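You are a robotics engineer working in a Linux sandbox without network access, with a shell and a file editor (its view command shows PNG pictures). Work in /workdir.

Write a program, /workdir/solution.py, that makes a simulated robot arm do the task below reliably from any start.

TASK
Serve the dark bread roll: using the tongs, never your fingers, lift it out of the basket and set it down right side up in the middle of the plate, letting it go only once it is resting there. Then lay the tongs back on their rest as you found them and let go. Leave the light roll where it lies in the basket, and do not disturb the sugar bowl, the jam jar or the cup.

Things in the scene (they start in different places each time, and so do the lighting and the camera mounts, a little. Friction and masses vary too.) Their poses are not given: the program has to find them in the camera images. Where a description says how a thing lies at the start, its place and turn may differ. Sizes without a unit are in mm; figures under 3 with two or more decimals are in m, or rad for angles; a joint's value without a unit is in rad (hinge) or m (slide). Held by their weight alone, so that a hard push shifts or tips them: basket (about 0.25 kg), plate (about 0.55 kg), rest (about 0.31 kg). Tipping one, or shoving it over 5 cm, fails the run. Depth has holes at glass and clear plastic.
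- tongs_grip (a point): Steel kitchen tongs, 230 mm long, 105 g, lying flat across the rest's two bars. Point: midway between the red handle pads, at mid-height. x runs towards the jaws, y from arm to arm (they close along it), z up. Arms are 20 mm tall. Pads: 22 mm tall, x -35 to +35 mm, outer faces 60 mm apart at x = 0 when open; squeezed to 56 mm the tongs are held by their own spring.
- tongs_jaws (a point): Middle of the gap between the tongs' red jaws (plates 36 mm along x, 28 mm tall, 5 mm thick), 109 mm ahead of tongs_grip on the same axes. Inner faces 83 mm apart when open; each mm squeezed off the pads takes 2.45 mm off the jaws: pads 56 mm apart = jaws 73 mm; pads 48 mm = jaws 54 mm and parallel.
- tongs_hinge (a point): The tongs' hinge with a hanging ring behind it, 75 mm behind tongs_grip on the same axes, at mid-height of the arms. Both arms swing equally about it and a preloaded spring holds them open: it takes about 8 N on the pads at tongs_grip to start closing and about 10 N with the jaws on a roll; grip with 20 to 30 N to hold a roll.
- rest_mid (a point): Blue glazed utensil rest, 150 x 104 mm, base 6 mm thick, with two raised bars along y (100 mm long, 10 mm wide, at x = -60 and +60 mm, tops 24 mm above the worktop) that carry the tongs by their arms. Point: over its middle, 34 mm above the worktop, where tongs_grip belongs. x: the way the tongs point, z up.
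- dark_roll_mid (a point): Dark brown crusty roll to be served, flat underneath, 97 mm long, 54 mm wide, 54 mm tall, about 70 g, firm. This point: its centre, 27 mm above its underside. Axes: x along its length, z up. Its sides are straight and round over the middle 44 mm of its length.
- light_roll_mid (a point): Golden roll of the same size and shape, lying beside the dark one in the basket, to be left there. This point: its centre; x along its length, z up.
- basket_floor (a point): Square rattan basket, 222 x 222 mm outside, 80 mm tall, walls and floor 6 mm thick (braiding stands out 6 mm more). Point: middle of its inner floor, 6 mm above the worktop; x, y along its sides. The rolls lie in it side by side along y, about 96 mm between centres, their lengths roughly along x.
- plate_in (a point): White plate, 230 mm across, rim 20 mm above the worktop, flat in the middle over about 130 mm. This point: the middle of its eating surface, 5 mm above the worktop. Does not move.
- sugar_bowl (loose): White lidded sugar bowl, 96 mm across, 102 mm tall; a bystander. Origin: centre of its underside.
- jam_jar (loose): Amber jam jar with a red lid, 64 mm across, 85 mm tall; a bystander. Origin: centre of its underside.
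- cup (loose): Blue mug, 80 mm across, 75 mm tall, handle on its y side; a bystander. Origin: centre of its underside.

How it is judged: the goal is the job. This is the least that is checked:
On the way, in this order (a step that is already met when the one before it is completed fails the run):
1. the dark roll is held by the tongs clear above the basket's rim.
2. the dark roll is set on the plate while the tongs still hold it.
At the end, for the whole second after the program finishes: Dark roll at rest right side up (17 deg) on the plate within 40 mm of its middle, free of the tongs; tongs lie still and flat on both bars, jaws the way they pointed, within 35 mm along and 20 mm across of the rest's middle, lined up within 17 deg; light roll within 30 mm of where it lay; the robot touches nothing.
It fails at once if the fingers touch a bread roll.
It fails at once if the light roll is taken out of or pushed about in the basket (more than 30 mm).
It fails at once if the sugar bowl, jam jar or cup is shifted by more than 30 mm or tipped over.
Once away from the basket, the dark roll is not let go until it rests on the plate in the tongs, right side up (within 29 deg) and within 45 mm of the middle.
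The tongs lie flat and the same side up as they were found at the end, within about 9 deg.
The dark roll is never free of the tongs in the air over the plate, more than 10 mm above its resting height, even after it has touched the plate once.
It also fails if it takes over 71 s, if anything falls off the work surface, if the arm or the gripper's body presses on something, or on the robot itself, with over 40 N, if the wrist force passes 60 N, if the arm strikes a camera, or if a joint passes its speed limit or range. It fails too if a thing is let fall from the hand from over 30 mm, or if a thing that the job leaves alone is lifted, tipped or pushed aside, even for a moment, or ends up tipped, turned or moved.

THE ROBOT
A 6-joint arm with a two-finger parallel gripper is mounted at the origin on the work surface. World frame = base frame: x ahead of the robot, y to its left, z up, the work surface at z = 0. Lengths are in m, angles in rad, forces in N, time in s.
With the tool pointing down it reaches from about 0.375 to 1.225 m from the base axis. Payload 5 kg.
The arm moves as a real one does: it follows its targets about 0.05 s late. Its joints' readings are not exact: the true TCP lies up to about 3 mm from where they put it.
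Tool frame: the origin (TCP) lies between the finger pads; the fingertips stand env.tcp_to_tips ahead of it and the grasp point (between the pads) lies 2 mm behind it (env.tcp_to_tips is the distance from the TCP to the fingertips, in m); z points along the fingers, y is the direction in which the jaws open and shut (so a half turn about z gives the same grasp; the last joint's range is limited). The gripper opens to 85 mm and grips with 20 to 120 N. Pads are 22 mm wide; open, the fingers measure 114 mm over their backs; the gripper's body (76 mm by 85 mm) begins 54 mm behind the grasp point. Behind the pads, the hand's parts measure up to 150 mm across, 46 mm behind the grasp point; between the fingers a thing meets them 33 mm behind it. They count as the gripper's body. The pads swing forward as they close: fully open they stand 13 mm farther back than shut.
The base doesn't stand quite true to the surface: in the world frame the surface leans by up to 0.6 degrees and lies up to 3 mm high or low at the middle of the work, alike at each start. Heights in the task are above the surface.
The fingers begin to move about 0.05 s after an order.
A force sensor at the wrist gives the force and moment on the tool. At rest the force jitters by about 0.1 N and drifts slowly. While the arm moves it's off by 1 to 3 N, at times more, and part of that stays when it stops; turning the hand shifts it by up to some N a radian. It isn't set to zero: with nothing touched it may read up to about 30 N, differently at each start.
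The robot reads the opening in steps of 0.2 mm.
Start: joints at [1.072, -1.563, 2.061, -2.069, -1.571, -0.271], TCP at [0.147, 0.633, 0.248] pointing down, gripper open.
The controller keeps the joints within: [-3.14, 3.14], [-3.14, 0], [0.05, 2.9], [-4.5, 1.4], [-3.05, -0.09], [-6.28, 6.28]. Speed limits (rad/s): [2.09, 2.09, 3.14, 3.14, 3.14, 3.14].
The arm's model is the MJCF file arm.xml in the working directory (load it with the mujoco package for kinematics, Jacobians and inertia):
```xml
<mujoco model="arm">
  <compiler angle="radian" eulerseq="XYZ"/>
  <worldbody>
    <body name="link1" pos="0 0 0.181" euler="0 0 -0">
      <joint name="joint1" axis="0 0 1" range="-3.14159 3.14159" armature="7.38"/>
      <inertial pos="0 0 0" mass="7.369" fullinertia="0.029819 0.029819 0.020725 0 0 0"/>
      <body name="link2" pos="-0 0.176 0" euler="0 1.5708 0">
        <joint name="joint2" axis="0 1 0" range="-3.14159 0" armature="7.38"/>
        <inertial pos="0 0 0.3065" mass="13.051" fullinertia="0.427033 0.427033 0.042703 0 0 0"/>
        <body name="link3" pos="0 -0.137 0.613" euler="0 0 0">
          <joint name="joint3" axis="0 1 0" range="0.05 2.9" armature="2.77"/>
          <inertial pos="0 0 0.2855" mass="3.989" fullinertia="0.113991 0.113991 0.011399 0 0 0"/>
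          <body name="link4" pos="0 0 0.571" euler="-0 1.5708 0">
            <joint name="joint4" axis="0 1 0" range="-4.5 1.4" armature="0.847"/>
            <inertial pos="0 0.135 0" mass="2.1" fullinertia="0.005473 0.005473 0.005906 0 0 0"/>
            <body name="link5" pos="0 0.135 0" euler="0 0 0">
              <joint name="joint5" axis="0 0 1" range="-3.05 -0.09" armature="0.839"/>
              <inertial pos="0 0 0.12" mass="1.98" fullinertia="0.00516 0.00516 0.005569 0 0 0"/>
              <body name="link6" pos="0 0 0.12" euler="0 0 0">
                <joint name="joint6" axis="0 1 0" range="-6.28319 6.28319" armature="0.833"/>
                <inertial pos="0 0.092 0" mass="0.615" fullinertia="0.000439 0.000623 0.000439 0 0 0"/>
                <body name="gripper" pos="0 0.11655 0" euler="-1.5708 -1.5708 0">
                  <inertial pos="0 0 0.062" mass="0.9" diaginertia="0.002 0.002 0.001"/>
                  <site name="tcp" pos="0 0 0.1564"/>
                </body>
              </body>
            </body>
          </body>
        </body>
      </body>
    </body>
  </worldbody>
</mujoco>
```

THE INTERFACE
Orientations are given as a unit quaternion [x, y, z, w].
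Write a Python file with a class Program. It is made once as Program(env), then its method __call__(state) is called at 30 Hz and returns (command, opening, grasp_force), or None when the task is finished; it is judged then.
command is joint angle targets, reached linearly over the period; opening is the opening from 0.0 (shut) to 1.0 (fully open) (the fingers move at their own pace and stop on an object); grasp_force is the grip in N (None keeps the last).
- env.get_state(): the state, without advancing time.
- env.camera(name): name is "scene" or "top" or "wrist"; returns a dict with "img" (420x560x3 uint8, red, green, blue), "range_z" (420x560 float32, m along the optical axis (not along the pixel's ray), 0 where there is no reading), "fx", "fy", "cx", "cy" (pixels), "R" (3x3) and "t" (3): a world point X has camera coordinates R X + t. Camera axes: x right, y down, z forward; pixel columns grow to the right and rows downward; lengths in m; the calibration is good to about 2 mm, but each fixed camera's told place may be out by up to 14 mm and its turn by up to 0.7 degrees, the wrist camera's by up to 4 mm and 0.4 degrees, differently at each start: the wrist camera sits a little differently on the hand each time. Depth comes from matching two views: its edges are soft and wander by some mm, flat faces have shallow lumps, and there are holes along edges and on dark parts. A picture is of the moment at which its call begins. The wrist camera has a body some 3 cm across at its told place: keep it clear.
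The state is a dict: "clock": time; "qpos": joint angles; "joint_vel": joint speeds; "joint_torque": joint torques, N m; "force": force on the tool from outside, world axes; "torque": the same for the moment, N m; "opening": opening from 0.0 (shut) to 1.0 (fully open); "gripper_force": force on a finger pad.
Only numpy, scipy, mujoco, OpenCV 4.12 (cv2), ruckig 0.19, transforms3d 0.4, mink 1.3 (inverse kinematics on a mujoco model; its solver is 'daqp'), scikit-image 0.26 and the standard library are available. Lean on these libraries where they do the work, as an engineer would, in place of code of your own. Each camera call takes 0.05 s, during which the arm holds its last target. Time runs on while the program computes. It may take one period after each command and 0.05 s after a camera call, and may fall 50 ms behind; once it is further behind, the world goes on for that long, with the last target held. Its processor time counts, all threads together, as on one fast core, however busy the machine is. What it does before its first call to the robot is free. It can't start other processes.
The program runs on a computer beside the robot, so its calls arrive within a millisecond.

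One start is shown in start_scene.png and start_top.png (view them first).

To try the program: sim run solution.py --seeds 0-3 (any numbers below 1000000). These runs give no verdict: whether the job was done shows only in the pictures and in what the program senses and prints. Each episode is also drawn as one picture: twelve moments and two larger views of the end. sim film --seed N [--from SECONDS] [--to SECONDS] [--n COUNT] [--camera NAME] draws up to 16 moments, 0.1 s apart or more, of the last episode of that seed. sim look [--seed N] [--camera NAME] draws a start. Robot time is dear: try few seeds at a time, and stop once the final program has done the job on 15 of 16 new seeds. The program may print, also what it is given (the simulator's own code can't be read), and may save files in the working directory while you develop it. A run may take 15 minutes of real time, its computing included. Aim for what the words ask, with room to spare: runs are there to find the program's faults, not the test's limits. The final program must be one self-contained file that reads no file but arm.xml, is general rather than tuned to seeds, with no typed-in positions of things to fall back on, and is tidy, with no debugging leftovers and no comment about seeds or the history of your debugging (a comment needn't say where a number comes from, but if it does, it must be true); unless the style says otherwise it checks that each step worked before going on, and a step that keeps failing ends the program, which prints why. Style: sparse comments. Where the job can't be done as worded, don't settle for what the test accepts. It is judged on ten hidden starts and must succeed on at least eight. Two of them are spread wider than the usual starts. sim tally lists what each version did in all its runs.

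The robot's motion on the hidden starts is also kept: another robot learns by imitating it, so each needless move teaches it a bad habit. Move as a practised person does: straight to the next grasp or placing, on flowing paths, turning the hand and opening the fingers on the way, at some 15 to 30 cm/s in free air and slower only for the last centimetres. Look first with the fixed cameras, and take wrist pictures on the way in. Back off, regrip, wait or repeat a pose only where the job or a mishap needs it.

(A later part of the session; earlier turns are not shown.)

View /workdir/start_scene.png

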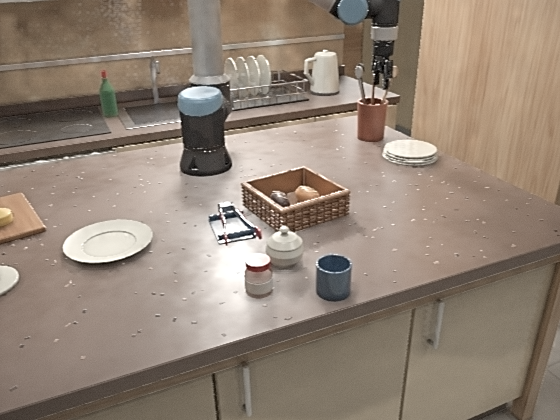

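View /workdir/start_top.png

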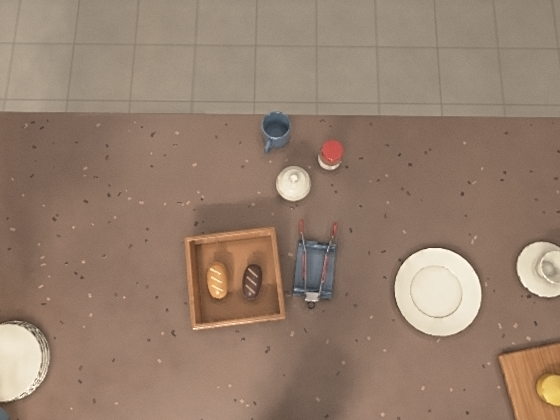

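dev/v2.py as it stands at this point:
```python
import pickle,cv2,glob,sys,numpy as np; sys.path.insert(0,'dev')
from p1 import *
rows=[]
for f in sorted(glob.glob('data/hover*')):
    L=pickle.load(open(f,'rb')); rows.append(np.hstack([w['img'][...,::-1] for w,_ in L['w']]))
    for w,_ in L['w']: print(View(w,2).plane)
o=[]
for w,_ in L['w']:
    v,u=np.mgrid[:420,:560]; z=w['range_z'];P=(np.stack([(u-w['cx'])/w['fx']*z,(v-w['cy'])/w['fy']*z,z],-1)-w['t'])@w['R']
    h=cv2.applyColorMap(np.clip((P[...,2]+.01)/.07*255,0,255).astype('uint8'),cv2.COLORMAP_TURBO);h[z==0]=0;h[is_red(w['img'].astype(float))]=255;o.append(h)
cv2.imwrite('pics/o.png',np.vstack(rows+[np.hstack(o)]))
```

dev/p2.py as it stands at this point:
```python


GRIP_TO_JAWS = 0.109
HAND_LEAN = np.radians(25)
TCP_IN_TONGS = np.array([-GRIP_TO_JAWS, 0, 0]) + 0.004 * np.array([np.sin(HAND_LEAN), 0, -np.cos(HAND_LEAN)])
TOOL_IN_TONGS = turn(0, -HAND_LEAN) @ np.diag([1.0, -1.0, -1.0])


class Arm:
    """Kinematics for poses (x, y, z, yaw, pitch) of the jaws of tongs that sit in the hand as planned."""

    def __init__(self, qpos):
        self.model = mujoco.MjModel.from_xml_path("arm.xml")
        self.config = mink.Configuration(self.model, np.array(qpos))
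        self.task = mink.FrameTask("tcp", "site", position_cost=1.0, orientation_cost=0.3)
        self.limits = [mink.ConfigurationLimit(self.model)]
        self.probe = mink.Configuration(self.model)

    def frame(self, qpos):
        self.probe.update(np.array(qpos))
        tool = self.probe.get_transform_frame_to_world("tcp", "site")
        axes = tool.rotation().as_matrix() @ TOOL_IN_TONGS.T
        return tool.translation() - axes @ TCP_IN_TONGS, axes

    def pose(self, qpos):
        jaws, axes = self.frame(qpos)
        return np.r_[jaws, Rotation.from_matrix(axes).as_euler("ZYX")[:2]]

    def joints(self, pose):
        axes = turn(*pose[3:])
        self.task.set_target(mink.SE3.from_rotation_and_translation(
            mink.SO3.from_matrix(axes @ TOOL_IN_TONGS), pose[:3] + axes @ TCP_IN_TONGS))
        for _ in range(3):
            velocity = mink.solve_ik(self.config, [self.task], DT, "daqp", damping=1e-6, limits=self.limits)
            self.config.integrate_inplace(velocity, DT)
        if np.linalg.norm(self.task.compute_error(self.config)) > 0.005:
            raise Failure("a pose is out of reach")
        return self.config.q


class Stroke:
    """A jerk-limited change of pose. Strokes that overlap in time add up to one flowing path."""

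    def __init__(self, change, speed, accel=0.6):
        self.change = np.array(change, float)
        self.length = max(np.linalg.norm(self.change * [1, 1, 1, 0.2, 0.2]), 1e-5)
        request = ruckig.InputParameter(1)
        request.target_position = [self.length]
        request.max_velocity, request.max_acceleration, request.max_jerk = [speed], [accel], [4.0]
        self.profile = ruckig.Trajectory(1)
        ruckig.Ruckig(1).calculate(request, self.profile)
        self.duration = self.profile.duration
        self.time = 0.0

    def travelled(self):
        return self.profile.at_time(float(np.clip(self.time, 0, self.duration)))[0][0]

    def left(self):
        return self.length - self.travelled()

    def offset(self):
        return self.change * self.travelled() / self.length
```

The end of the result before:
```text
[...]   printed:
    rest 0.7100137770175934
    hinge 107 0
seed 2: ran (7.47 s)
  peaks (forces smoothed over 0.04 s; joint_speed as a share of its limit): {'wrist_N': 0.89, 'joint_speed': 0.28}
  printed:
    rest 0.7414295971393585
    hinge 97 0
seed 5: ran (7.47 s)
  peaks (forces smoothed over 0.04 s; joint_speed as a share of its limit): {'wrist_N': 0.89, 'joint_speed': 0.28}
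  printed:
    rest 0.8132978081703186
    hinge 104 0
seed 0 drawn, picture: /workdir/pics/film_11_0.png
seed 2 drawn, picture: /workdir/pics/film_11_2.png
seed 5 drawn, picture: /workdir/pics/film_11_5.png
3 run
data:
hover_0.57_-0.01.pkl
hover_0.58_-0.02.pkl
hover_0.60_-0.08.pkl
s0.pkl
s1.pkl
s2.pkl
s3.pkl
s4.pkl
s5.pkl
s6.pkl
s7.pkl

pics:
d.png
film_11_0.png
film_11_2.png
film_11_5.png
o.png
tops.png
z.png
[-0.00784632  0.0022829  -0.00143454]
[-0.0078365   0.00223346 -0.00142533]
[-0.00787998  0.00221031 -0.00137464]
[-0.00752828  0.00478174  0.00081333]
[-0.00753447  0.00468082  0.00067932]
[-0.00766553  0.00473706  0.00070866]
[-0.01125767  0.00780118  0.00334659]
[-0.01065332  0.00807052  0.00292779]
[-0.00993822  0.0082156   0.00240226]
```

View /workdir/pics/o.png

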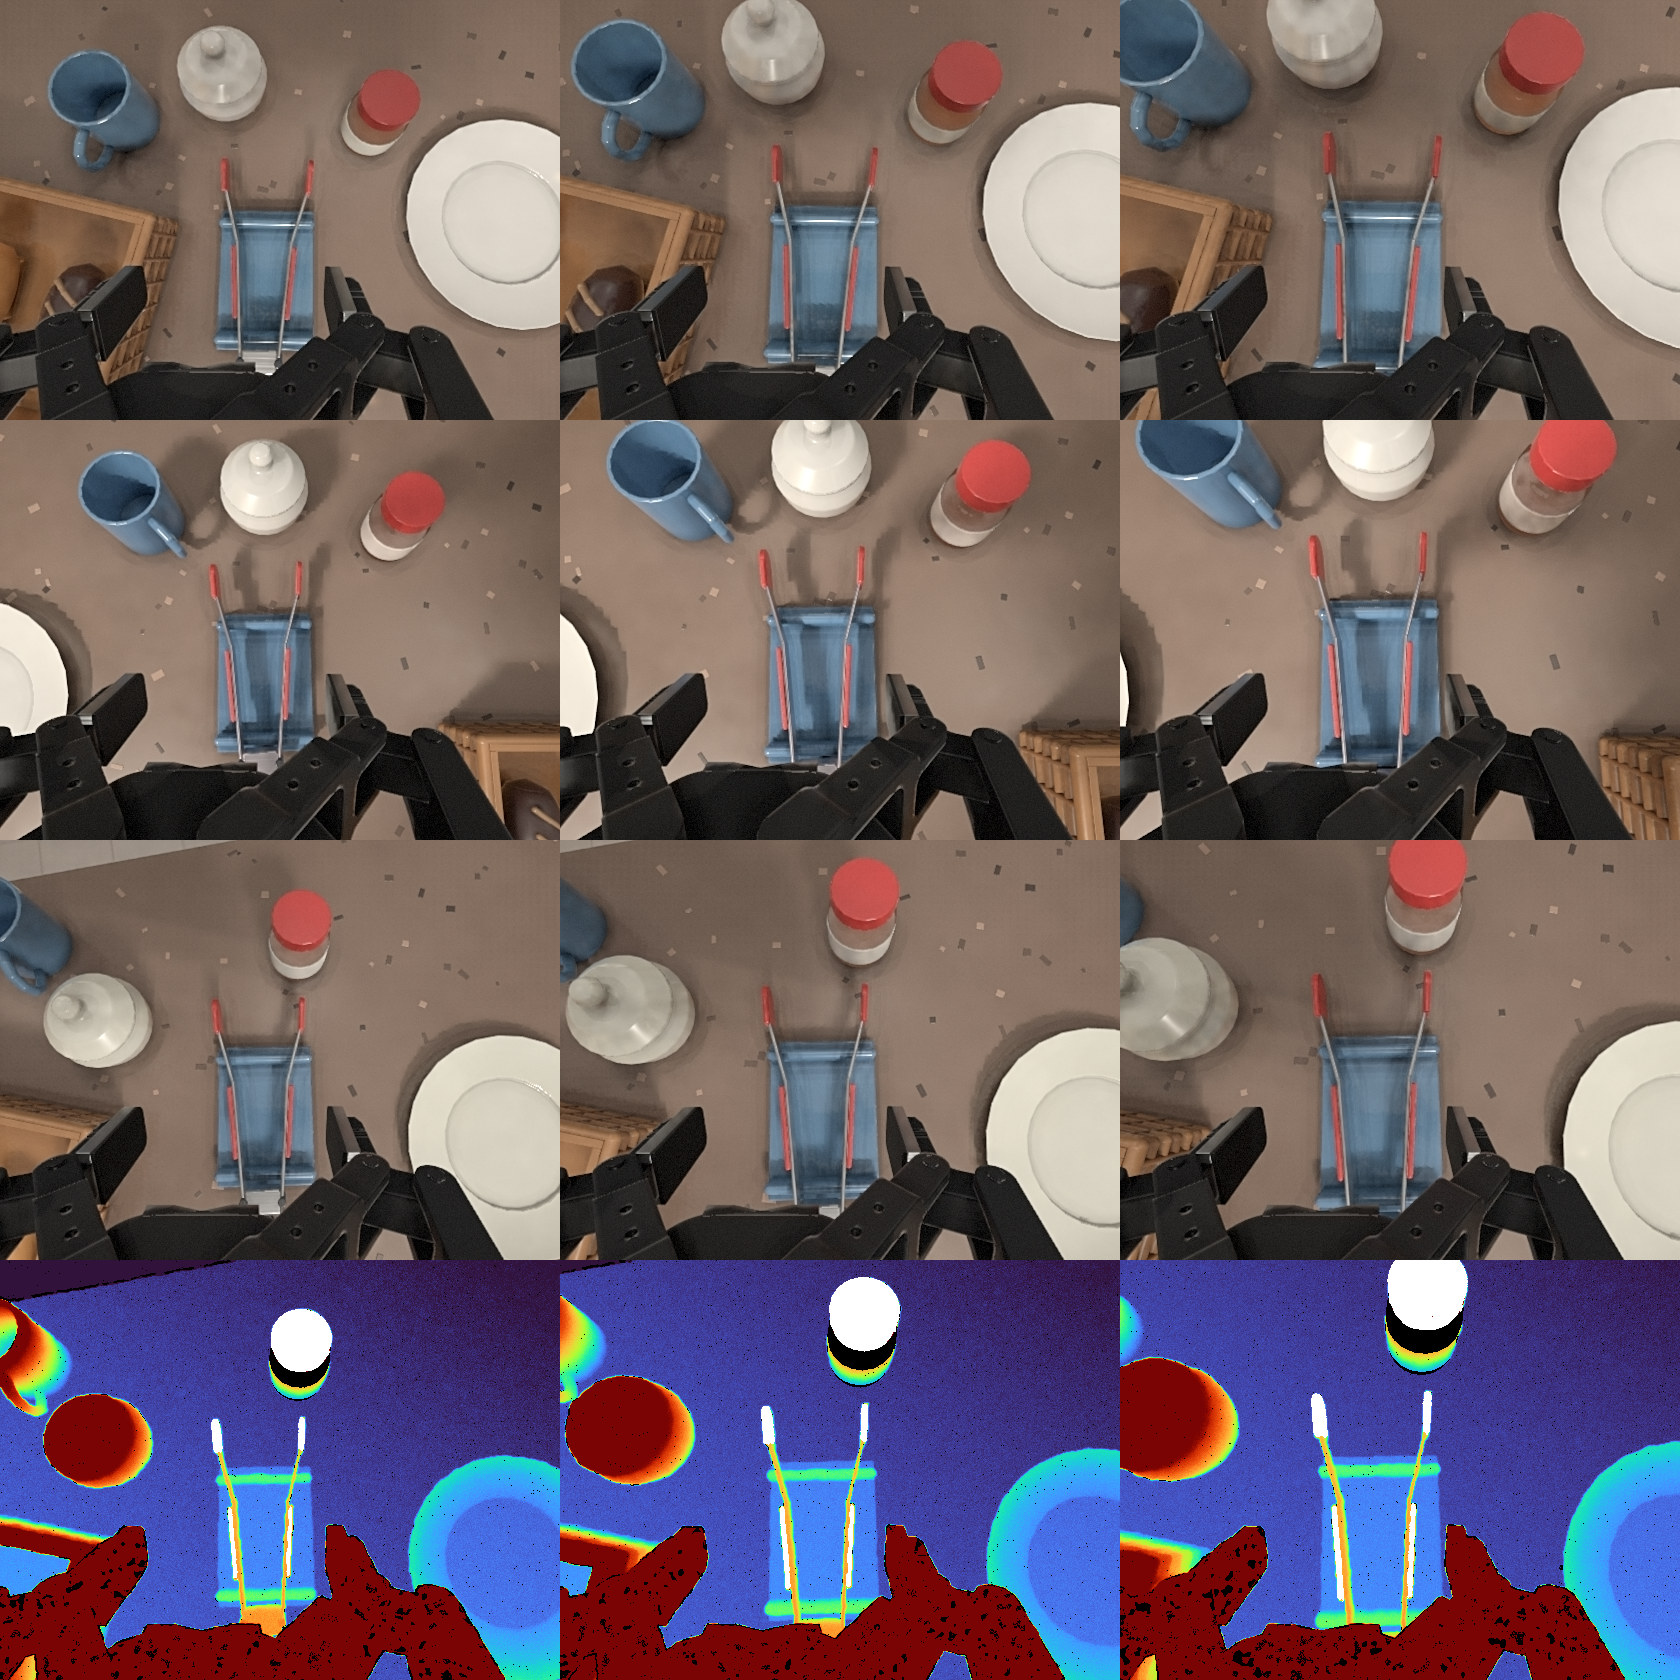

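```bash
cd /workdir; sed -i "/print('/d; /self.bgr/d" dev/p1.py; sed -i 's/np.radians(25)/np.radians(15)/' dev/p2.py
cat > dev/p1b.py <<'E'


def red_blobs(shot, origin, normal):
    """The red patches of a picture, each as the points where its rays meet a plane."""
    mask = is_red(shot["img"].astype(np.float32)).astype(np.uint8)
    count, labels, stats, _ = cv2.connectedComponentsWithStats(mask)
    eye = -shot["R"].T @ shot["t"]
    v, u = np.nonzero(mask)
    rays = np.c_[(u - shot["cx"]) / shot["fx"], (v - shot["cy"]) / shot["fy"], np.ones(len(u))] @ shot["R"]
    points = eye + rays * ((origin - eye) @ normal / (rays @ normal))[:, None]
    return [points[labels[v, u] == k] for k in range(1, count) if stats[k, cv2.CC_STAT_AREA] > 20]


def find_tongs(view, guess):
    """The grip point and yaw of the tongs on their rest, from their red pads and jaws."""
    ground = np.r_[guess[:2], view.worktop(guess)]
    normal = np.r_[-view.plane[:2], 1]
    middles = []
    for height, along, across, length in ((0.045, 0.0, 0.028, 0.07), (0.034, 0.109, 0.044, 0.036)):
        blobs = red_blobs(view.shot, ground + height * UP, normal)
        pair = []
        for side in (-across, across):
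            parts = [b for b in blobs if (np.abs(local_xy(b, guess, guess[2]) - [along, side])
                                          < [length / 2 + 0.04, 0.03]).all()]
            xy = local_xy(np.vstack(parts), guess, guess[2]) if parts else np.zeros((1, 2))
            ends = np.percentile(xy[:, 0], [1, 99])
            print(height, side, ends, np.median(xy[:,1]), len(xy))
            if not 0.8 * length < ends[1] - ends[0] < length + 0.025:
                raise Failure("the tongs' pads and jaws were not all seen")
            pair.append([ends.mean(), np.median(xy[:, 1])])
        middles.append(np.mean(pair, 0))
    grip = ground + turn(guess[2]) @ np.r_[middles[0], 0]
    heading = middles[1] - middles[0]
    return np.r_[grip[:2], view.worktop(grip) + 0.034, guess[2] + np.arctan2(heading[1], heading[0])]


def refine_roll(view, guess):
    """Centre and yaw of the roll near the guess, as a capsule fitted to its upper side."""
    xy = local_xy(view.points, guess, guess[2])
    near = (np.abs(xy) < [0.062, 0.04]).all(1) & (view.height > 0.036) & (view.height < 0.066)
    points = view.points[near]
    if len(points) < 100:
        raise Failure("the dark roll was not seen from close by")
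    points = points[::1 + len(points) // 600]

    def misfit(p):
        x, y = local_xy(points, p, p[3]).T
        return np.sqrt(np.maximum(np.abs(x) - 0.022, 0) ** 2 + y ** 2 + (points[:, 2] - p[2]) ** 2) - 0.027

    start = [*np.median(points[:, :2], 0), view.worktop(guess) + 0.033, guess[2]]
    fit = least_squares(misfit, start, loss="cauchy", f_scale=0.002, x_scale=[1, 1, 1, 30], max_nfev=20)
    print('roll',fit.x,'guess',guess,'h',fit.x[2]-view.worktop(fit.x),np.percentile(np.abs(fit.fun),[50,90]),near.sum())
    if np.median(np.abs(fit.fun)) > 0.003:
        raise Failure("what was seen does not fit a roll")
    return fit.x
E
cat > dev/t2.py <<'E'
import pickle,glob,time
exec(open('dev/p1.py').read()+open('dev/p1b.py').read())
np.set_printoptions(precision=4,suppress=True)
for f in sorted(glob.glob('data/hover*')):
    L=pickle.load(open(f,'rb'));print(L['rest'])
    for w,_ in L['w']: t=time.time();print('==',find_tongs(View(w,3),L['rest']),time.time()-t)
E
python dev/t2.py
```

```text
[ 0.5749 -0.015  -0.0526]
0.045 -0.028 [-0.0465  0.0164] -0.030500427067096776 277
0.045 0.028 [-0.0453  0.0184] 0.0241049174865747 270
0.034 -0.044 [0.077  0.1108] -0.05134360555102212 208
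0.034 0.044 [0.0802 0.114 ] 0.03829024314262676 258
== [ 0.5605 -0.0174  0.0281 -0.0829] 0.01430964469909668
0.045 -0.028 [-0.047   0.0171] -0.03040677308646631 381
0.045 0.028 [-0.0453  0.019 ] 0.024121620939285764 392
0.034 -0.044 [0.0767 0.1114] -0.05157002370231184 250
0.034 0.044 [0.0801 0.1143] 0.03850975630040954 361
== [ 0.5607 -0.0174  0.0282 -0.0835] 0.011138200759887695
0.045 -0.028 [-0.0475  0.0177] -0.0303356739271898 511
0.045 0.028 [-0.046   0.0193] 0.024178019753576634 525
0.034 -0.044 [0.0762 0.1116] -0.05135784652265518 317
0.034 0.044 [0.0794 0.1141] 0.03843779961205826 504
== [ 0.5606 -0.0173  0.0282 -0.0835] 0.010791540145874023
[ 0.58 -0.02  0.  ]
0.045 -0.028 [-0.0274  0.035 ] -0.026644631298439025 258
0.045 0.028 [-0.0292  0.0331] 0.02772915924174814 237
0.034 -0.044 [0.0947 0.1312] -0.04063520338687217 191
0.034 0.044 [0.0936 0.1278] 0.04982693511123944 284
== [ 0.5829 -0.0195  0.0303  0.0372] 0.009417057037353516
0.045 -0.028 [-0.0281  0.0359] -0.027011836540691846 374
0.045 0.028 [-0.0309  0.0338] 0.027496332046938972 343
0.034 -0.044 [0.0933 0.1319] -0.04045411016656416 241
0.034 0.044 [0.0939 0.1281] 0.049502777686020995 374
== [ 0.5827 -0.0198  0.0302  0.0392] 0.008842229843139648
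0.045 -0.028 [-0.0288  0.0359] -0.026674902355098104 507
0.045 0.028 [-0.0308  0.0344] 0.02753719993407411 474
0.034 -0.044 [0.0958 0.1321] -0.04041232457614386 280
0.034 0.044 [0.0933 0.1283] 0.04960555869164158 510
== [ 0.5827 -0.0196  0.0302  0.038 ] 0.008199453353881836
[ 0.6039 -0.0773 -0.2075]
0.045 -0.028 [-0.044   0.0188] -0.029467520937271095 253
0.045 0.028 [-0.0466  0.0174] 0.025398870978392017 296
0.034 -0.044 [0.0799 0.1147] -0.04283031625634068 210
0.034 0.044 [0.0766 0.1124] 0.04680339688548739 301
== [ 0.5902 -0.0764  0.0302 -0.1708] 0.01052403450012207
0.045 -0.028 [-0.0448  0.0197] -0.02952173512924417 364
0.045 0.028 [-0.0463  0.0187] 0.025165576001507227 424
0.034 -0.044 [0.0797 0.1149] -0.04319029196528851 251
0.034 0.044 [0.0773 0.1127] 0.046590857656406234 414
== [ 0.5906 -0.0767  0.0301 -0.172 ] 0.009973526000976562
0.045 -0.028 [-0.0457  0.0201] -0.029606278188849745 483
0.045 0.028 [-0.0472  0.0185] 0.024800943718649653 560
0.034 -0.044 [0.0793 0.1147] -0.04352704318522979 324
0.034 0.044 [0.0765 0.1127] 0.04642320955394355 576
== [ 0.5902 -0.0768  0.0298 -0.1723] 0.011019229888916016
```

```bash
cd /workdir; sed -i '/print(height/d' dev/p1b.py; sed -i 's/1, 1, 1, 0.2, 0.2/1, 1, 1, 0.25, 0.25/' dev/p2.py
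cat > dev/p3.py <<'E'

import pickle
np.set_printoptions(precision=4,suppress=True)
CRUISE = 0.16
FAST = 0.28
PITCH = np.radians(50)
LOOK = np.radians(8)
HOLD = 56/85
class Program:
    def __init__(s,env):
        s.env=env; s.g=s.run(); s.strokes=[]; s.base=None; s.open=1.0; s.force=20; s.log=[]; s.shots={}; s.phase=''
    def __call__(s,st):
        s.st=st
        if s.base is None: s.arm=Arm(st['qpos']); s.base=s.arm.pose(st['qpos']); s.goal=s.base.copy()
        try: next(s.g)
        except (StopIteration,Failure) as e:
            print(repr(e)); pickle.dump((s.log,s.shots),open(f'data/run_{s.tag}.pkl','wb')); return None
        for k in s.strokes:k.time+=DT
        p=s.now()
        s.log.append((s.phase,st,p,s.arm.pose(st['qpos']),s.open))
        return s.arm.joints(p),s.open,s.force
    def now(s): return s.base+sum(k.offset() for k in s.strokes)
    def move(s,p,v=FAST):
        k=Stroke(p-s.goal,v);s.goal=np.array(p);s.strokes.append(k);return k
    def follow(s,k,left=0):
        while k.time<k.duration and k.left()>left: yield
    def shot(s,n,cam='wrist'):
        c=s.env.camera(cam); s.shots[n]=(c,s.st); return c
    def fingers(s,o,rate):
        while abs(s.open-o)>1e-6:
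            s.open+=np.clip(o-s.open,-rate*DT,rate*DT); yield
    def wait(s,t):
        for _ in range(round(t/DT)): yield
    def carry(s,p,left):
        up=s.goal.copy();up[2]=p[2]
        yield from s.follow(s.move(up),.06)
        yield from s.follow(s.move(p),left)
    def descend(s,p,slow=.015):
        yield from s.follow(s.move(p+[0,0,slow,0,0]),.003)
        yield from s.follow(s.move(p,.04))
    def touch(s,p):
        yield from s.follow(s.move(p+[0,0,.008,0,0]),.001)
        k=s.move(p-[0,0,.005,0,0],.015); s.phase+='_t'; F=[]
        while k.time<k.duration+.1:
            F.append(s.st['force'][2])
            if len(F)>8 and F[-1]-np.median(F[4:8])>4: break
            yield
        print('touch',s.now()[2]-p[2],np.array(F)-F[0])
        s.base=s.now();s.strokes=[];s.goal=s.base.copy()
    def run(s):
        top=View(s.shot('top','top'));rest=find_rest(top);basket=find_basket(top);dark,light=find_rolls(top,basket);plate=find_plate(top)
        s.tag=f'{rest[0]:.2f}_{rest[1]:.2f}'
        s.phase='approach'
        jaws=lambda g,yaw:g+GRIP_TO_JAWS*turn(yaw)[:,0]
        yield from s.follow(s.move(np.r_[jaws(np.r_[rest[:2],CRUISE],rest[2]),rest[2],0]),.005)
        v=View(s.shot('tongs'),3); t=find_tongs(v,rest); print('tongs',t,rest)
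        shift=t[:2]-rest[:2]; home=np.r_[jaws(t[:3],t[3]),t[3],0]; z0=v.worktop(t)
        s.move(np.r_[home[:2],CRUISE,home[3:]])
        yield from s.descend(home)
        s.phase='grip'
        yield from s.fingers(HOLD,.8); yield from s.wait(.2); s.shot('gripped')
        print('grip',s.st['opening']*85,s.st['gripper_force'])
        s.phase='tobasket'
        dark[:2]+=shift; dark[2]=wrap(dark[2]-t[3],np.pi)+t[3]
        yield from s.carry(np.r_[dark[:2],CRUISE,dark[2],LOOK],.005)
        v=View(s.shot('roll'),2); r=refine_roll(v,dark); z1=v.worktop(r)
        s.phase='down'
        s.move(np.r_[r[:2],CRUISE,r[3],LOOK])
        yield from s.descend(np.r_[r[:2],r[2]+.003,r[3],PITCH])
        s.phase='squeeze'; s.shot('around'); s.force=25
        yield from s.fingers(.35,.5); yield from s.wait(.2); s.shot('squeezed')
        print('squeeze',s.st['opening']*85,s.st['gripper_force'])
        s.phase='toplate'; plate=plate+shift
        zp=z1+v.plane[:2]@(plate-r[:2]); print('z',z0,z1,zp,v.plane)
        yield from s.carry(np.r_[plate,CRUISE,t[3],PITCH],.06)
        s.phase='place'
        yield from s.touch(np.r_[plate,r[2]+.003-z1+zp-.001,t[3],PITCH])
        s.phase='release'; s.shot('placed'); s.open=s.st['opening']-.03
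        yield from s.fingers(HOLD,.4); yield from s.wait(.15); s.shot('released')
        s.phase='torest'
        yield from s.carry(np.r_[home[:2],CRUISE,home[3:]],.012)
        s.shot('back'); s.phase='lay'
        yield from s.touch(home)
        s.phase='letgo'
        yield from s.fingers(1,.8)
        yield from s.follow(s.move(s.goal+[0,0,.1,0,0]))
        s.shot('end'); s.shot('endtop','top')
E
cat dev/p1.py dev/p1b.py dev/p2.py dev/p3.py > dev/full.py; sim run dev/full.py --seeds 0-1
```

```text
seed 0: ran (23.37 s, 0.05 s of it while the program computed)
  peaks (forces smoothed over 0.04 s; joint_speed as a share of its limit): {'wrist_N': 13.87, 'joint_speed': 0.31}
  printed:
    tongs [ 0.5907 -0.0768  0.0302 -0.1725] [ 0.6039 -0.0773 -0.2075]
    grip 56.24631147540983 8.429545635700606
    roll [ 0.5947  0.2582  0.029  -0.2658] guess [ 0.5916  0.2573 -0.338 ] h 0.03161923165161104 [0.0009 0.0025] 1496
    squeeze 46.76891100702576 26.299763023853302
    z -0.0038268179649269722 -0.002598609390100625 -0.006859800273069257 [-0.0082  0.0085  0.0001]
    touch 0.0014185586535437021 [0.     0.472  1.1251 1.0664 1.2737 1.6899 1.39   1.3018 1.3811 1.3697
     1.2883 1.1552 1.277  1.9443 4.7528 6.4593]
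    touch 0.0004185586535436596 [ 0.     -0.1943  0.1918  0.4432  0.8162  0.8644  0.8577  0.8683  0.5072
      0.6648  0.7759  0.6572  0.8704  0.842   0.7406  0.6528  0.7887  6.7305]
    StopIteration()
seed 1: ran (24.12 s, 0.07 s of it while the program computed)
  peaks (forces smoothed over 0.04 s; joint_speed as a share of its limit): {'wrist_N': 13.72, 'joint_speed': 0.31}
  printed:
    tongs [ 0.4899 -0.0114  0.0313  0.151 ] [0.4861 0.0046 0.0997]
    grip 56.24631147540983 6.723055535221647
    roll [ 0.5566 -0.3787  0.0271  0.4935] guess [ 0.5561 -0.3694  0.392 ] h 0.031409899482375894 [0.0009 0.0024] 1315
    squeeze 46.76891100702576 26.28239393234253
    z -0.002717704964039201 -0.004340233563727253 0.0007268991973178856 [-0.0076  0.0054  0.0019]
    touch -0.003581441346456306 [0.     0.1451 0.5814 0.9737 0.9809 0.8908 1.0471 1.1154 0.7582 1.2989
     1.3542 1.2515 1.2073 0.8972 1.1397 1.0033 1.3228 1.2094 1.1373 1.1051
     1.1862 1.3374 3.2648 3.744  3.8962 5.0282]
    touch -8.144134645628187e-05 [ 0.      0.1086  0.1606  0.8192  0.7905  0.6441  0.4838  0.3722  0.4298
      0.6217  0.7726  0.6307  0.5544  0.5782  0.1276  0.1358  0.59    3.5594
     14.1233]
    StopIteration()
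seed 0 drawn, picture: /workdir/pics/film_13_0.png
seed 1 drawn, picture: /workdir/pics/film_13_1.png
2 run
```

View /workdir/pics/film_13_0.png

```bash
cd /workdir; cat > dev/v3.py <<'E'
import pickle,cv2,glob,sys,numpy as np
np.set_printoptions(precision=4,suppress=True,linewidth=200)
for n,f in enumerate(sys.argv[1:]):
    log,sh=pickle.load(open(f,'rb'))
    ims=[cv2.putText(sh[k][0]['img'][...,::-1].copy(),k,(5,410),0,.8,(0,255,0),2) for k in 'gripped roll around squeezed placed released back end endtop'.split()]
    cv2.imwrite(f'pics/w{n}.png',np.vstack([np.hstack(ims[k:k+3]) for k in (0,3,6)]))
E
python dev/v3.py data/run*; ls data; python -c "import matplotlib"
```

View /workdir/pics/w0.png

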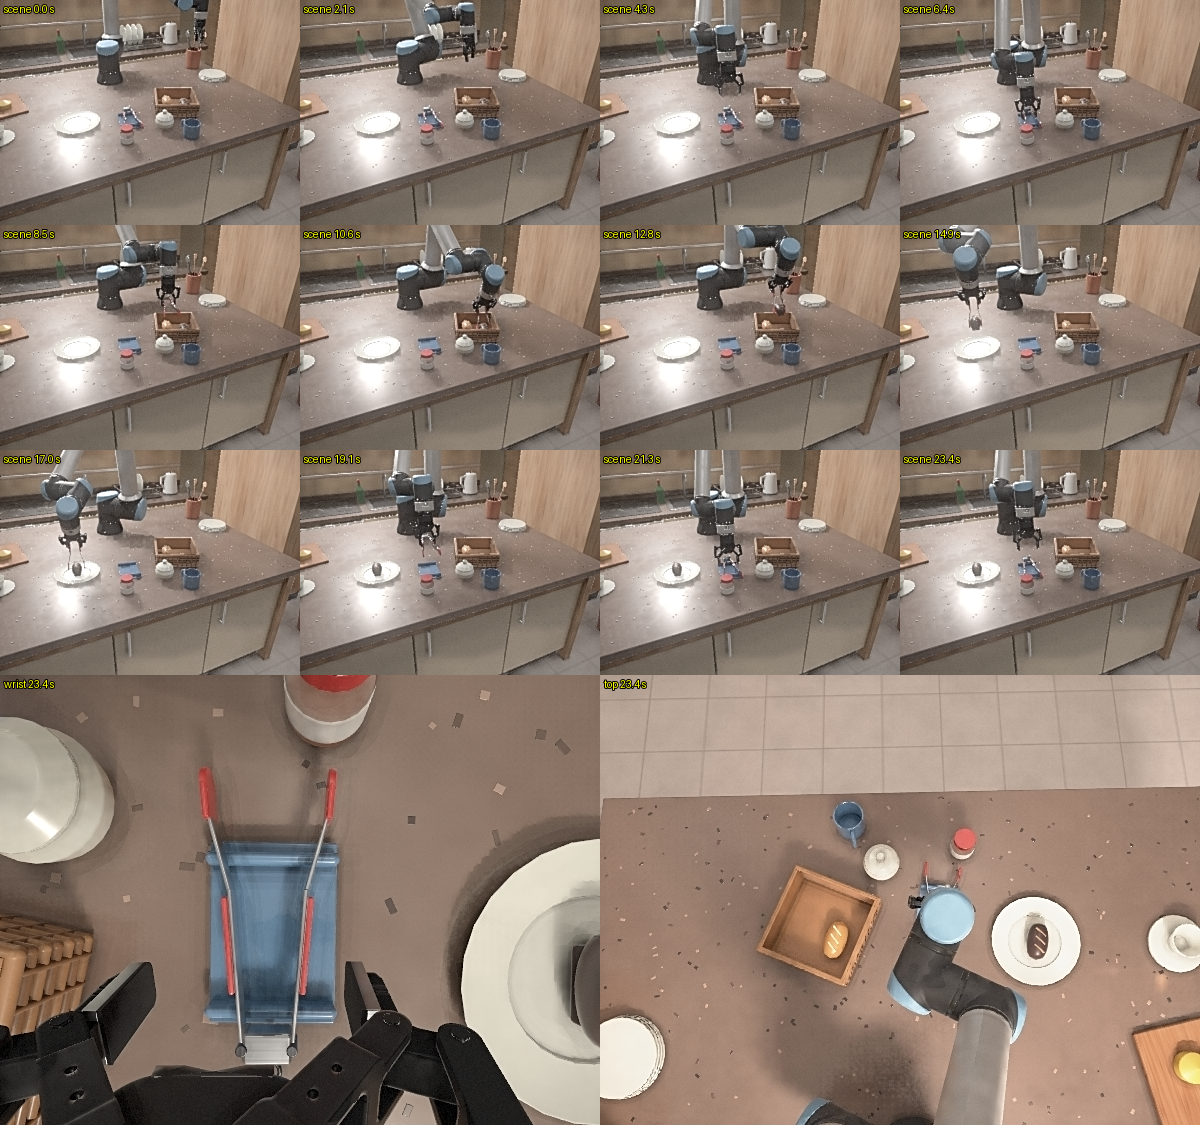

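```text
hover_0.57_-0.01.pkl
hover_0.58_-0.02.pkl
hover_0.60_-0.08.pkl
run_0.49_0.00.pkl
run_0.60_-0.08.pkl
s0.pkl
s1.pkl
s2.pkl
s3.pkl
s4.pkl
s5.pkl
s6.pkl
s7.pkl
Traceback (most recent call last):
  File "<string>", line 1, in <module>
    import matplotlib
ModuleNotFoundError: No module named 'matplotlib'
```

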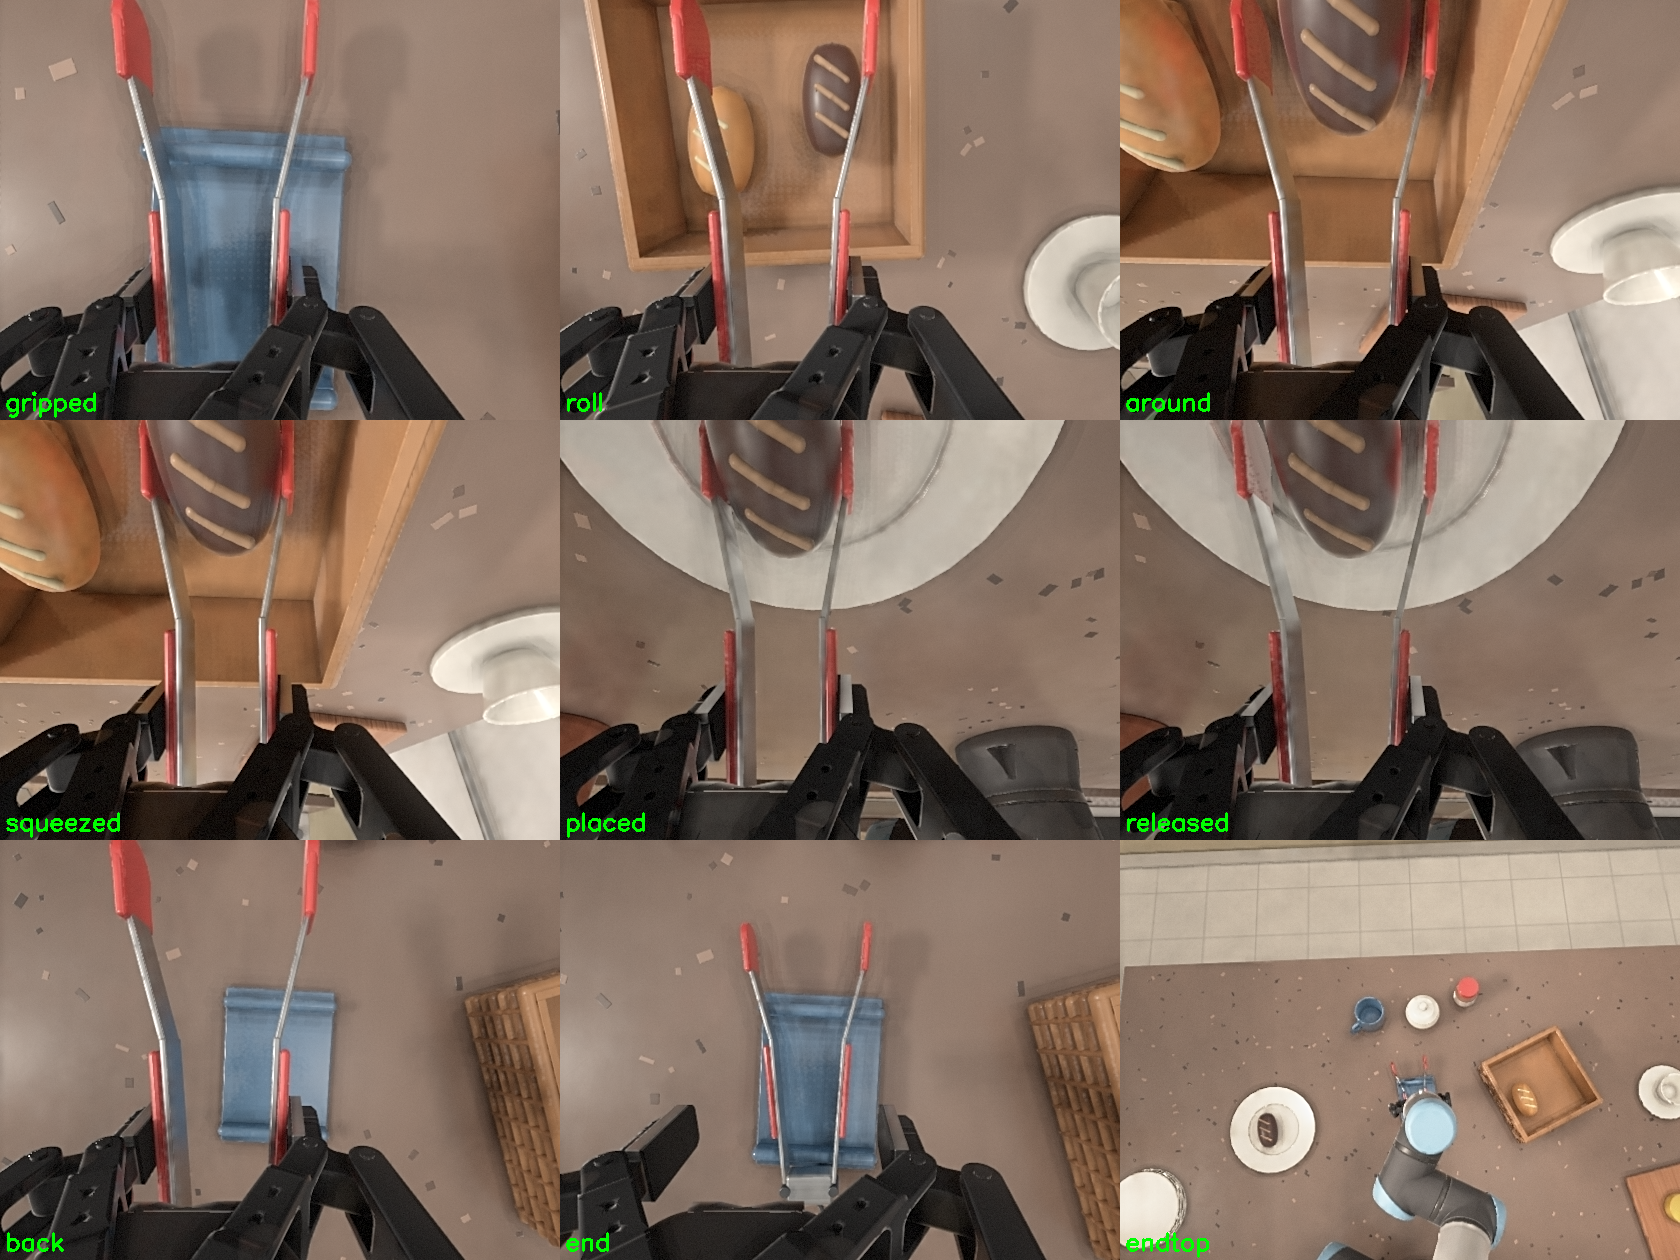

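```bash
cd /workdir; cat > dev/t3.py <<'E'
import pickle,glob,time,sys
exec(open('dev/p1.py').read()+open('dev/p1b.py').read()+open('dev/p2.py').read())
np.set_printoptions(precision=1,suppress=True,linewidth=200)
W,H=1800,220; rows=[]
for f in sys.argv[1:]:
    log,sh=pickle.load(open(f,'rb'));arm=Arm(log[0][1]['qpos'])
    T=np.array([l[1]['clock'] for l in log]);F=np.array([l[1]['force'] for l in log]);F-=F[0];P=np.array([l[2] for l in log]);M=np.array([l[3] for l in log])
    V=np.linalg.norm(np.diff(M[:,:3],axis=0,prepend=M[:1,:3]),axis=1)/np.diff(T,prepend=-1)
    for Ys,lo,hi in ((F.T,-10,15),([V*100,M[:,2]*100,[l[1]['gripper_force'] for l in log],[l[1]['opening']*30 for l in log]],0,35)):
        im=np.full((H,W,3),255,'uint8')
        for y in range(lo,hi,5): cv2.line(im,(0,int(H*(hi-y)/(hi-lo))),(W,int(H*(hi-y)/(hi-lo))),(220,)*3 if y else (0,0,0))
        for Y,c in zip(Ys,((0,0,255),(0,160,0),(255,0,0),(0,160,200))): cv2.polylines(im,[np.c_[T/T[-1]*W,H*(hi-np.array(Y))/(hi-lo)].astype('int32')],False,c)
        for i in range(1,len(log)):
            if log[i][0]!=log[i-1][0]: x=int(T[i]/T[-1]*W);cv2.line(im,(x,0),(x,H),(180,)*3);cv2.putText(im,log[i][0],(x,12+i%3*12),0,.4,(0,0,0))
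        rows.append(im)
    print(f,'q3max',max(l[1]['qpos'][2] for l in log))
    for i in range(len(log)):
        if log[i][0] in('place_t','lay_t','release') and '0.49' in f: print(log[i][0],round(T[i],2),P[i,2:3]*1e3,M[i,2:3]*1e3,F[i],round(log[i][1]['opening']*85,1))
    for k in 'gripped roll around released back'.split():
        c,st=sh[k]; o,A=arm.frame(st['qpos'])
        m=is_red(c['img'].astype(float))&(c['range_z']>0); v,u=np.nonzero(m);z=c['range_z'][m]
        Pw=(np.stack([(u-c['cx'])/c['fx']*z,(v-c['cy'])/c['fy']*z,z],-1)-c['t'])@c['R'];L=(Pw-o)@A*1e3
        print(k,(-c['R'].T@c['t']-o)@A*1e3,[np.percentile(L[(abs(L[:,0])<30)&(abs(L[:,2])<25)&(L[:,1]*s>20)],[5,50,95],axis=0).T.ravel() for s in(-1,1)])
    np.set_printoptions(precision=4)
    g=np.r_[arm.frame(sh['end'][1]['qpos'])[0][:2]-.109*arm.frame(sh['end'][1]['qpos'])[1][:2,0],M[-1,3]]
    print(find_tongs(View(sh['tongs'][0],3),g),find_tongs(View(sh['end'][0],3),g))
    np.set_printoptions(precision=1)
cv2.imwrite('pics/o.png',np.vstack(rows))
E
python dev/t3.py data/run*
```

View /workdir/pics/o.png

```text
data/run_0.49_0.00.pkl q3max 2.6695757752799887
place_t 15.63 [42.2] [43.2] [-0.6 -0.1 -2.7] 46.8
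place_t 15.67 [41.9] [42.3] [-0.5  0.2 -2.6] 46.8
place_t 15.7 [41.5] [41.9] [-0.4 -0.2 -2.1] 46.8
place_t 15.73 [41.1] [41.7] [-0.3  0.4 -1.7] 46.8
place_t 15.77 [40.6] [41.4] [-0.2  0.5 -1.7] 46.8
place_t 15.8 [40.1] [41.] [-0.2  0.2 -1.8] 46.8
place_t 15.83 [39.6] [40.6] [-0.3  0.1 -1.7] 46.8
place_t 15.87 [39.1] [40.1] [-0.5 -0.1 -1.6] 46.8
place_t 15.9 [38.6] [39.6] [-0.4  0.1 -2. ] 46.8
place_t 15.93 [38.1] [39.1] [-0.4  0.3 -1.4] 46.8
place_t 15.97 [37.6] [38.6] [-0.4 -0.  -1.4] 46.8
place_t 16.0 [37.1] [38.1] [-0.3 -0.2 -1.5] 46.8
place_t 16.03 [36.6] [37.6] [-0.7 -0.1 -1.5] 46.8
place_t 16.07 [36.1] [37.1] [-0.6 -0.1 -1.8] 46.8
place_t 16.1 [35.6] [36.6] [-0.5 -0.2 -1.6] 46.8
place_t 16.13 [35.1] [36.1] [-0.6 -0.1 -1.7] 46.8
place_t 16.17 [34.6] [35.6] [-0.4  0.4 -1.4] 46.8
place_t 16.2 [34.1] [35.1] [-0.6  0.2 -1.5] 46.8
place_t 16.23 [33.6] [34.6] [-0.4  0.3 -1.6] 46.8
place_t 16.27 [33.1] [34.1] [-0.3  0.5 -1.6] 46.8
place_t 16.3 [32.6] [33.6] [-0.3  0.5 -1.5] 46.8
place_t 16.33 [32.1] [33.1] [-0.2  0.1 -1.4] 46.8
place_t 16.37 [31.6] [32.6] [-0.9  0.1  0.5] 46.8
place_t 16.4 [31.1] [32.2] [-0.7 -0.   1. ] 46.8
place_t 16.43 [30.6] [31.7] [-0.7 -0.1  1.2] 46.8
release 16.47 [30.6] [31.2] [-1.1 -0.   2.3] 46.8
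release 16.55 [30.6] [30.6] [-2.  -0.2  5.7] 46.8
release 16.58 [30.6] [30.7] [-1.7 -0.3  5.4] 46.8
release 16.62 [30.6] [30.7] [-1.4 -0.2  5.2] 46.8
release 16.65 [30.6] [30.7] [-0.3  0.4  0.8] 47.4
release 16.68 [30.6] [30.6] [-0.4 -0.1  0.7] 48.4
release 16.72 [30.6] [30.6] [-0.4  0.4 -0.2] 49.4
release 16.75 [30.6] [30.6] [-0.5  0.2 -0.4] 50.7
release 16.78 [30.6] [30.6] [-0.4  0.1 -0.8] 51.7
release 16.82 [30.6] [30.5] [-0.5  0.1 -0.7] 52.9
release 16.85 [30.6] [30.5] [-0.4  0.1 -0.7] 54.0
release 16.88 [30.6] [30.5] [-0.3 -0.  -0.8] 55.2
release 16.92 [30.6] [30.5] [-0.3  0.1 -0.7] 55.8
release 16.95 [30.6] [30.5] [-0.4  0.  -0.8] 56.0
release 16.98 [30.6] [30.5] [-0.3  0.  -0.7] 56.0
lay_t 20.68 [39.4] [40.6] [-1.  -0.3 -1.7] 56.0
lay_t 20.72 [39.1] [39.6] [-0.6 -0.2 -1.6] 56.0
lay_t 20.75 [38.7] [39.1] [-0.8 -0.  -1.5] 56.0
lay_t 20.78 [38.2] [38.8] [-0.7 -0.2 -0.9] 56.0
lay_t 20.82 [37.7] [38.5] [-0.7 -0.2 -0.9] 56.0
lay_t 20.85 [37.2] [38.2] [-0.8 -0.2 -1. ] 56.0
lay_t 20.88 [36.7] [37.7] [-0.9 -0.4 -1.2] 56.0
lay_t 20.92 [36.2] [37.2] [-0.9 -0.3 -1.3] 56.0
lay_t 20.95 [35.7] [36.7] [-0.7 -0.2 -1.2] 56.0
lay_t 20.98 [35.2] [36.3] [-0.5 -0.  -1. ] 56.0
lay_t 21.02 [34.7] [35.8] [-0.4  0.  -0.9] 56.0
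lay_t 21.05 [34.2] [35.3] [-0.5 -0.  -1. ] 56.0
lay_t 21.08 [33.7] [34.8] [-0.7 -0.3 -1.1] 56.0
lay_t 21.12 [33.2] [34.3] [-0.6  0.1 -1.1] 56.0
lay_t 21.15 [32.7] [33.8] [-0.5 -0.  -1.5] 56.0
lay_t 21.18 [32.2] [33.3] [-0.6 -0.  -1.5] 56.0
lay_t 21.22 [31.7] [32.8] [-0.6 -0.1 -1.1] 56.0
lay_t 21.25 [31.2] [32.3] [-1.2  0.1  1.9] 56.0
gripped [-69.1 -23.6 135.6] [array([-19.3,  -5.2,   9.5, -37.8, -34.9, -32.6,  -1.7,   9.4,  11. ]), array([-17.3,  -2.4,  13.1,  39.4,  40.7,  44.4, -13.3,   3.8,  10.9])]
roll [-69.1 -23.6 135.7] [array([-19.4,  -5.7,   8.9, -38. , -34.9, -32.6,  -0.6,  10.3,  11.6]), array([-17.5,  -2.7,  12.5,  39.5,  40.8,  43.9, -11.8,   4.3,  11.5])]
around [-69.1 -23.6 135.7] [array([-18.2,  -2.6,  20.8, -37.5, -32.3, -21. , -21.8,   9.3,  19.1]), array([-17.1,  -1.6,  14.4,  39.1,  40.8,  47.3, -11.6,   5.9,  11.7])]
released [-69.1 -23.6 135.7] [array([-18.1,  -4.1,   8.1, -36.6, -34.1, -20.4,   7. ,  10.9,  15.3]), array([-18.9,  -8.2,   6.8,  24.6,  41.3,  44.4,   8.1,  10.9,  15.1])]
back [-69.1 -23.6 135.7] [array([-19.2,  -5.6,   8.8, -38.1, -34.8, -32.7,  -1.4,  10.7,  12.2]), array([-17.3,  -2.6,  12.6,  39.3,  40.5,  44. , -11.6,   4.3,  11.8])]
[ 0.4899 -0.0112  0.0313  0.1512] [ 0.4897 -0.0094  0.0313  0.163 ]
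data/run_0.60_-0.08.pkl q3max 2.5368883817084074
gripped [-69.1 -23.6 135.6] [array([-19.2,  -4.3,  10.7, -44.1, -40.6, -38.5,  -4.2,   9.1,  10.8]), array([-17.4,  -2.8,  13.1,  33.9,  35. ,  38.8, -13.4,   3.8,  11. ])]
roll [-69.1 -23.6 135.7] [array([-19.4,  -4.4,   9.7, -44.2, -40.7, -38.7,   1.3,  10. ,  11.4]), array([-17.5,  -2.8,  13.3,  33.8,  34.9,  38.5, -12.1,   4.1,  11.7])]
around [-69.1 -23.6 135.6] [array([-18.8,  -5.4,   9.9, -44.5, -39.7, -23.2,   2.1,  10.1,  18.6]), array([-17.6,  -7.6,   8.4,  20.8,  34.7,  39.4, -10.3,   9.6,  14.9])]
released [-69.1 -23.6 135.7] [array([-19.4,  -5.5,   8.2, -42.8, -40.4, -38.1,   8.3,  10.6,  12. ]), array([-18.5,  -6.3,   7.9,  34.1,  36. ,  38.8,   8.7,  11.1,  12.5])]
back [-69.1 -23.6 135.7] [array([-19.3,  -4.2,  10. , -43.7, -40.5, -38.3,  -1. ,  10.5,  11.9]), array([-17.5,  -3.8,  10.5,  33.9,  34.9,  38.5, -11.1,   5.8,  12.2])]
[ 0.5907 -0.0765  0.0302 -0.1731] [ 0.5907 -0.0776  0.0302 -0.1762]
```

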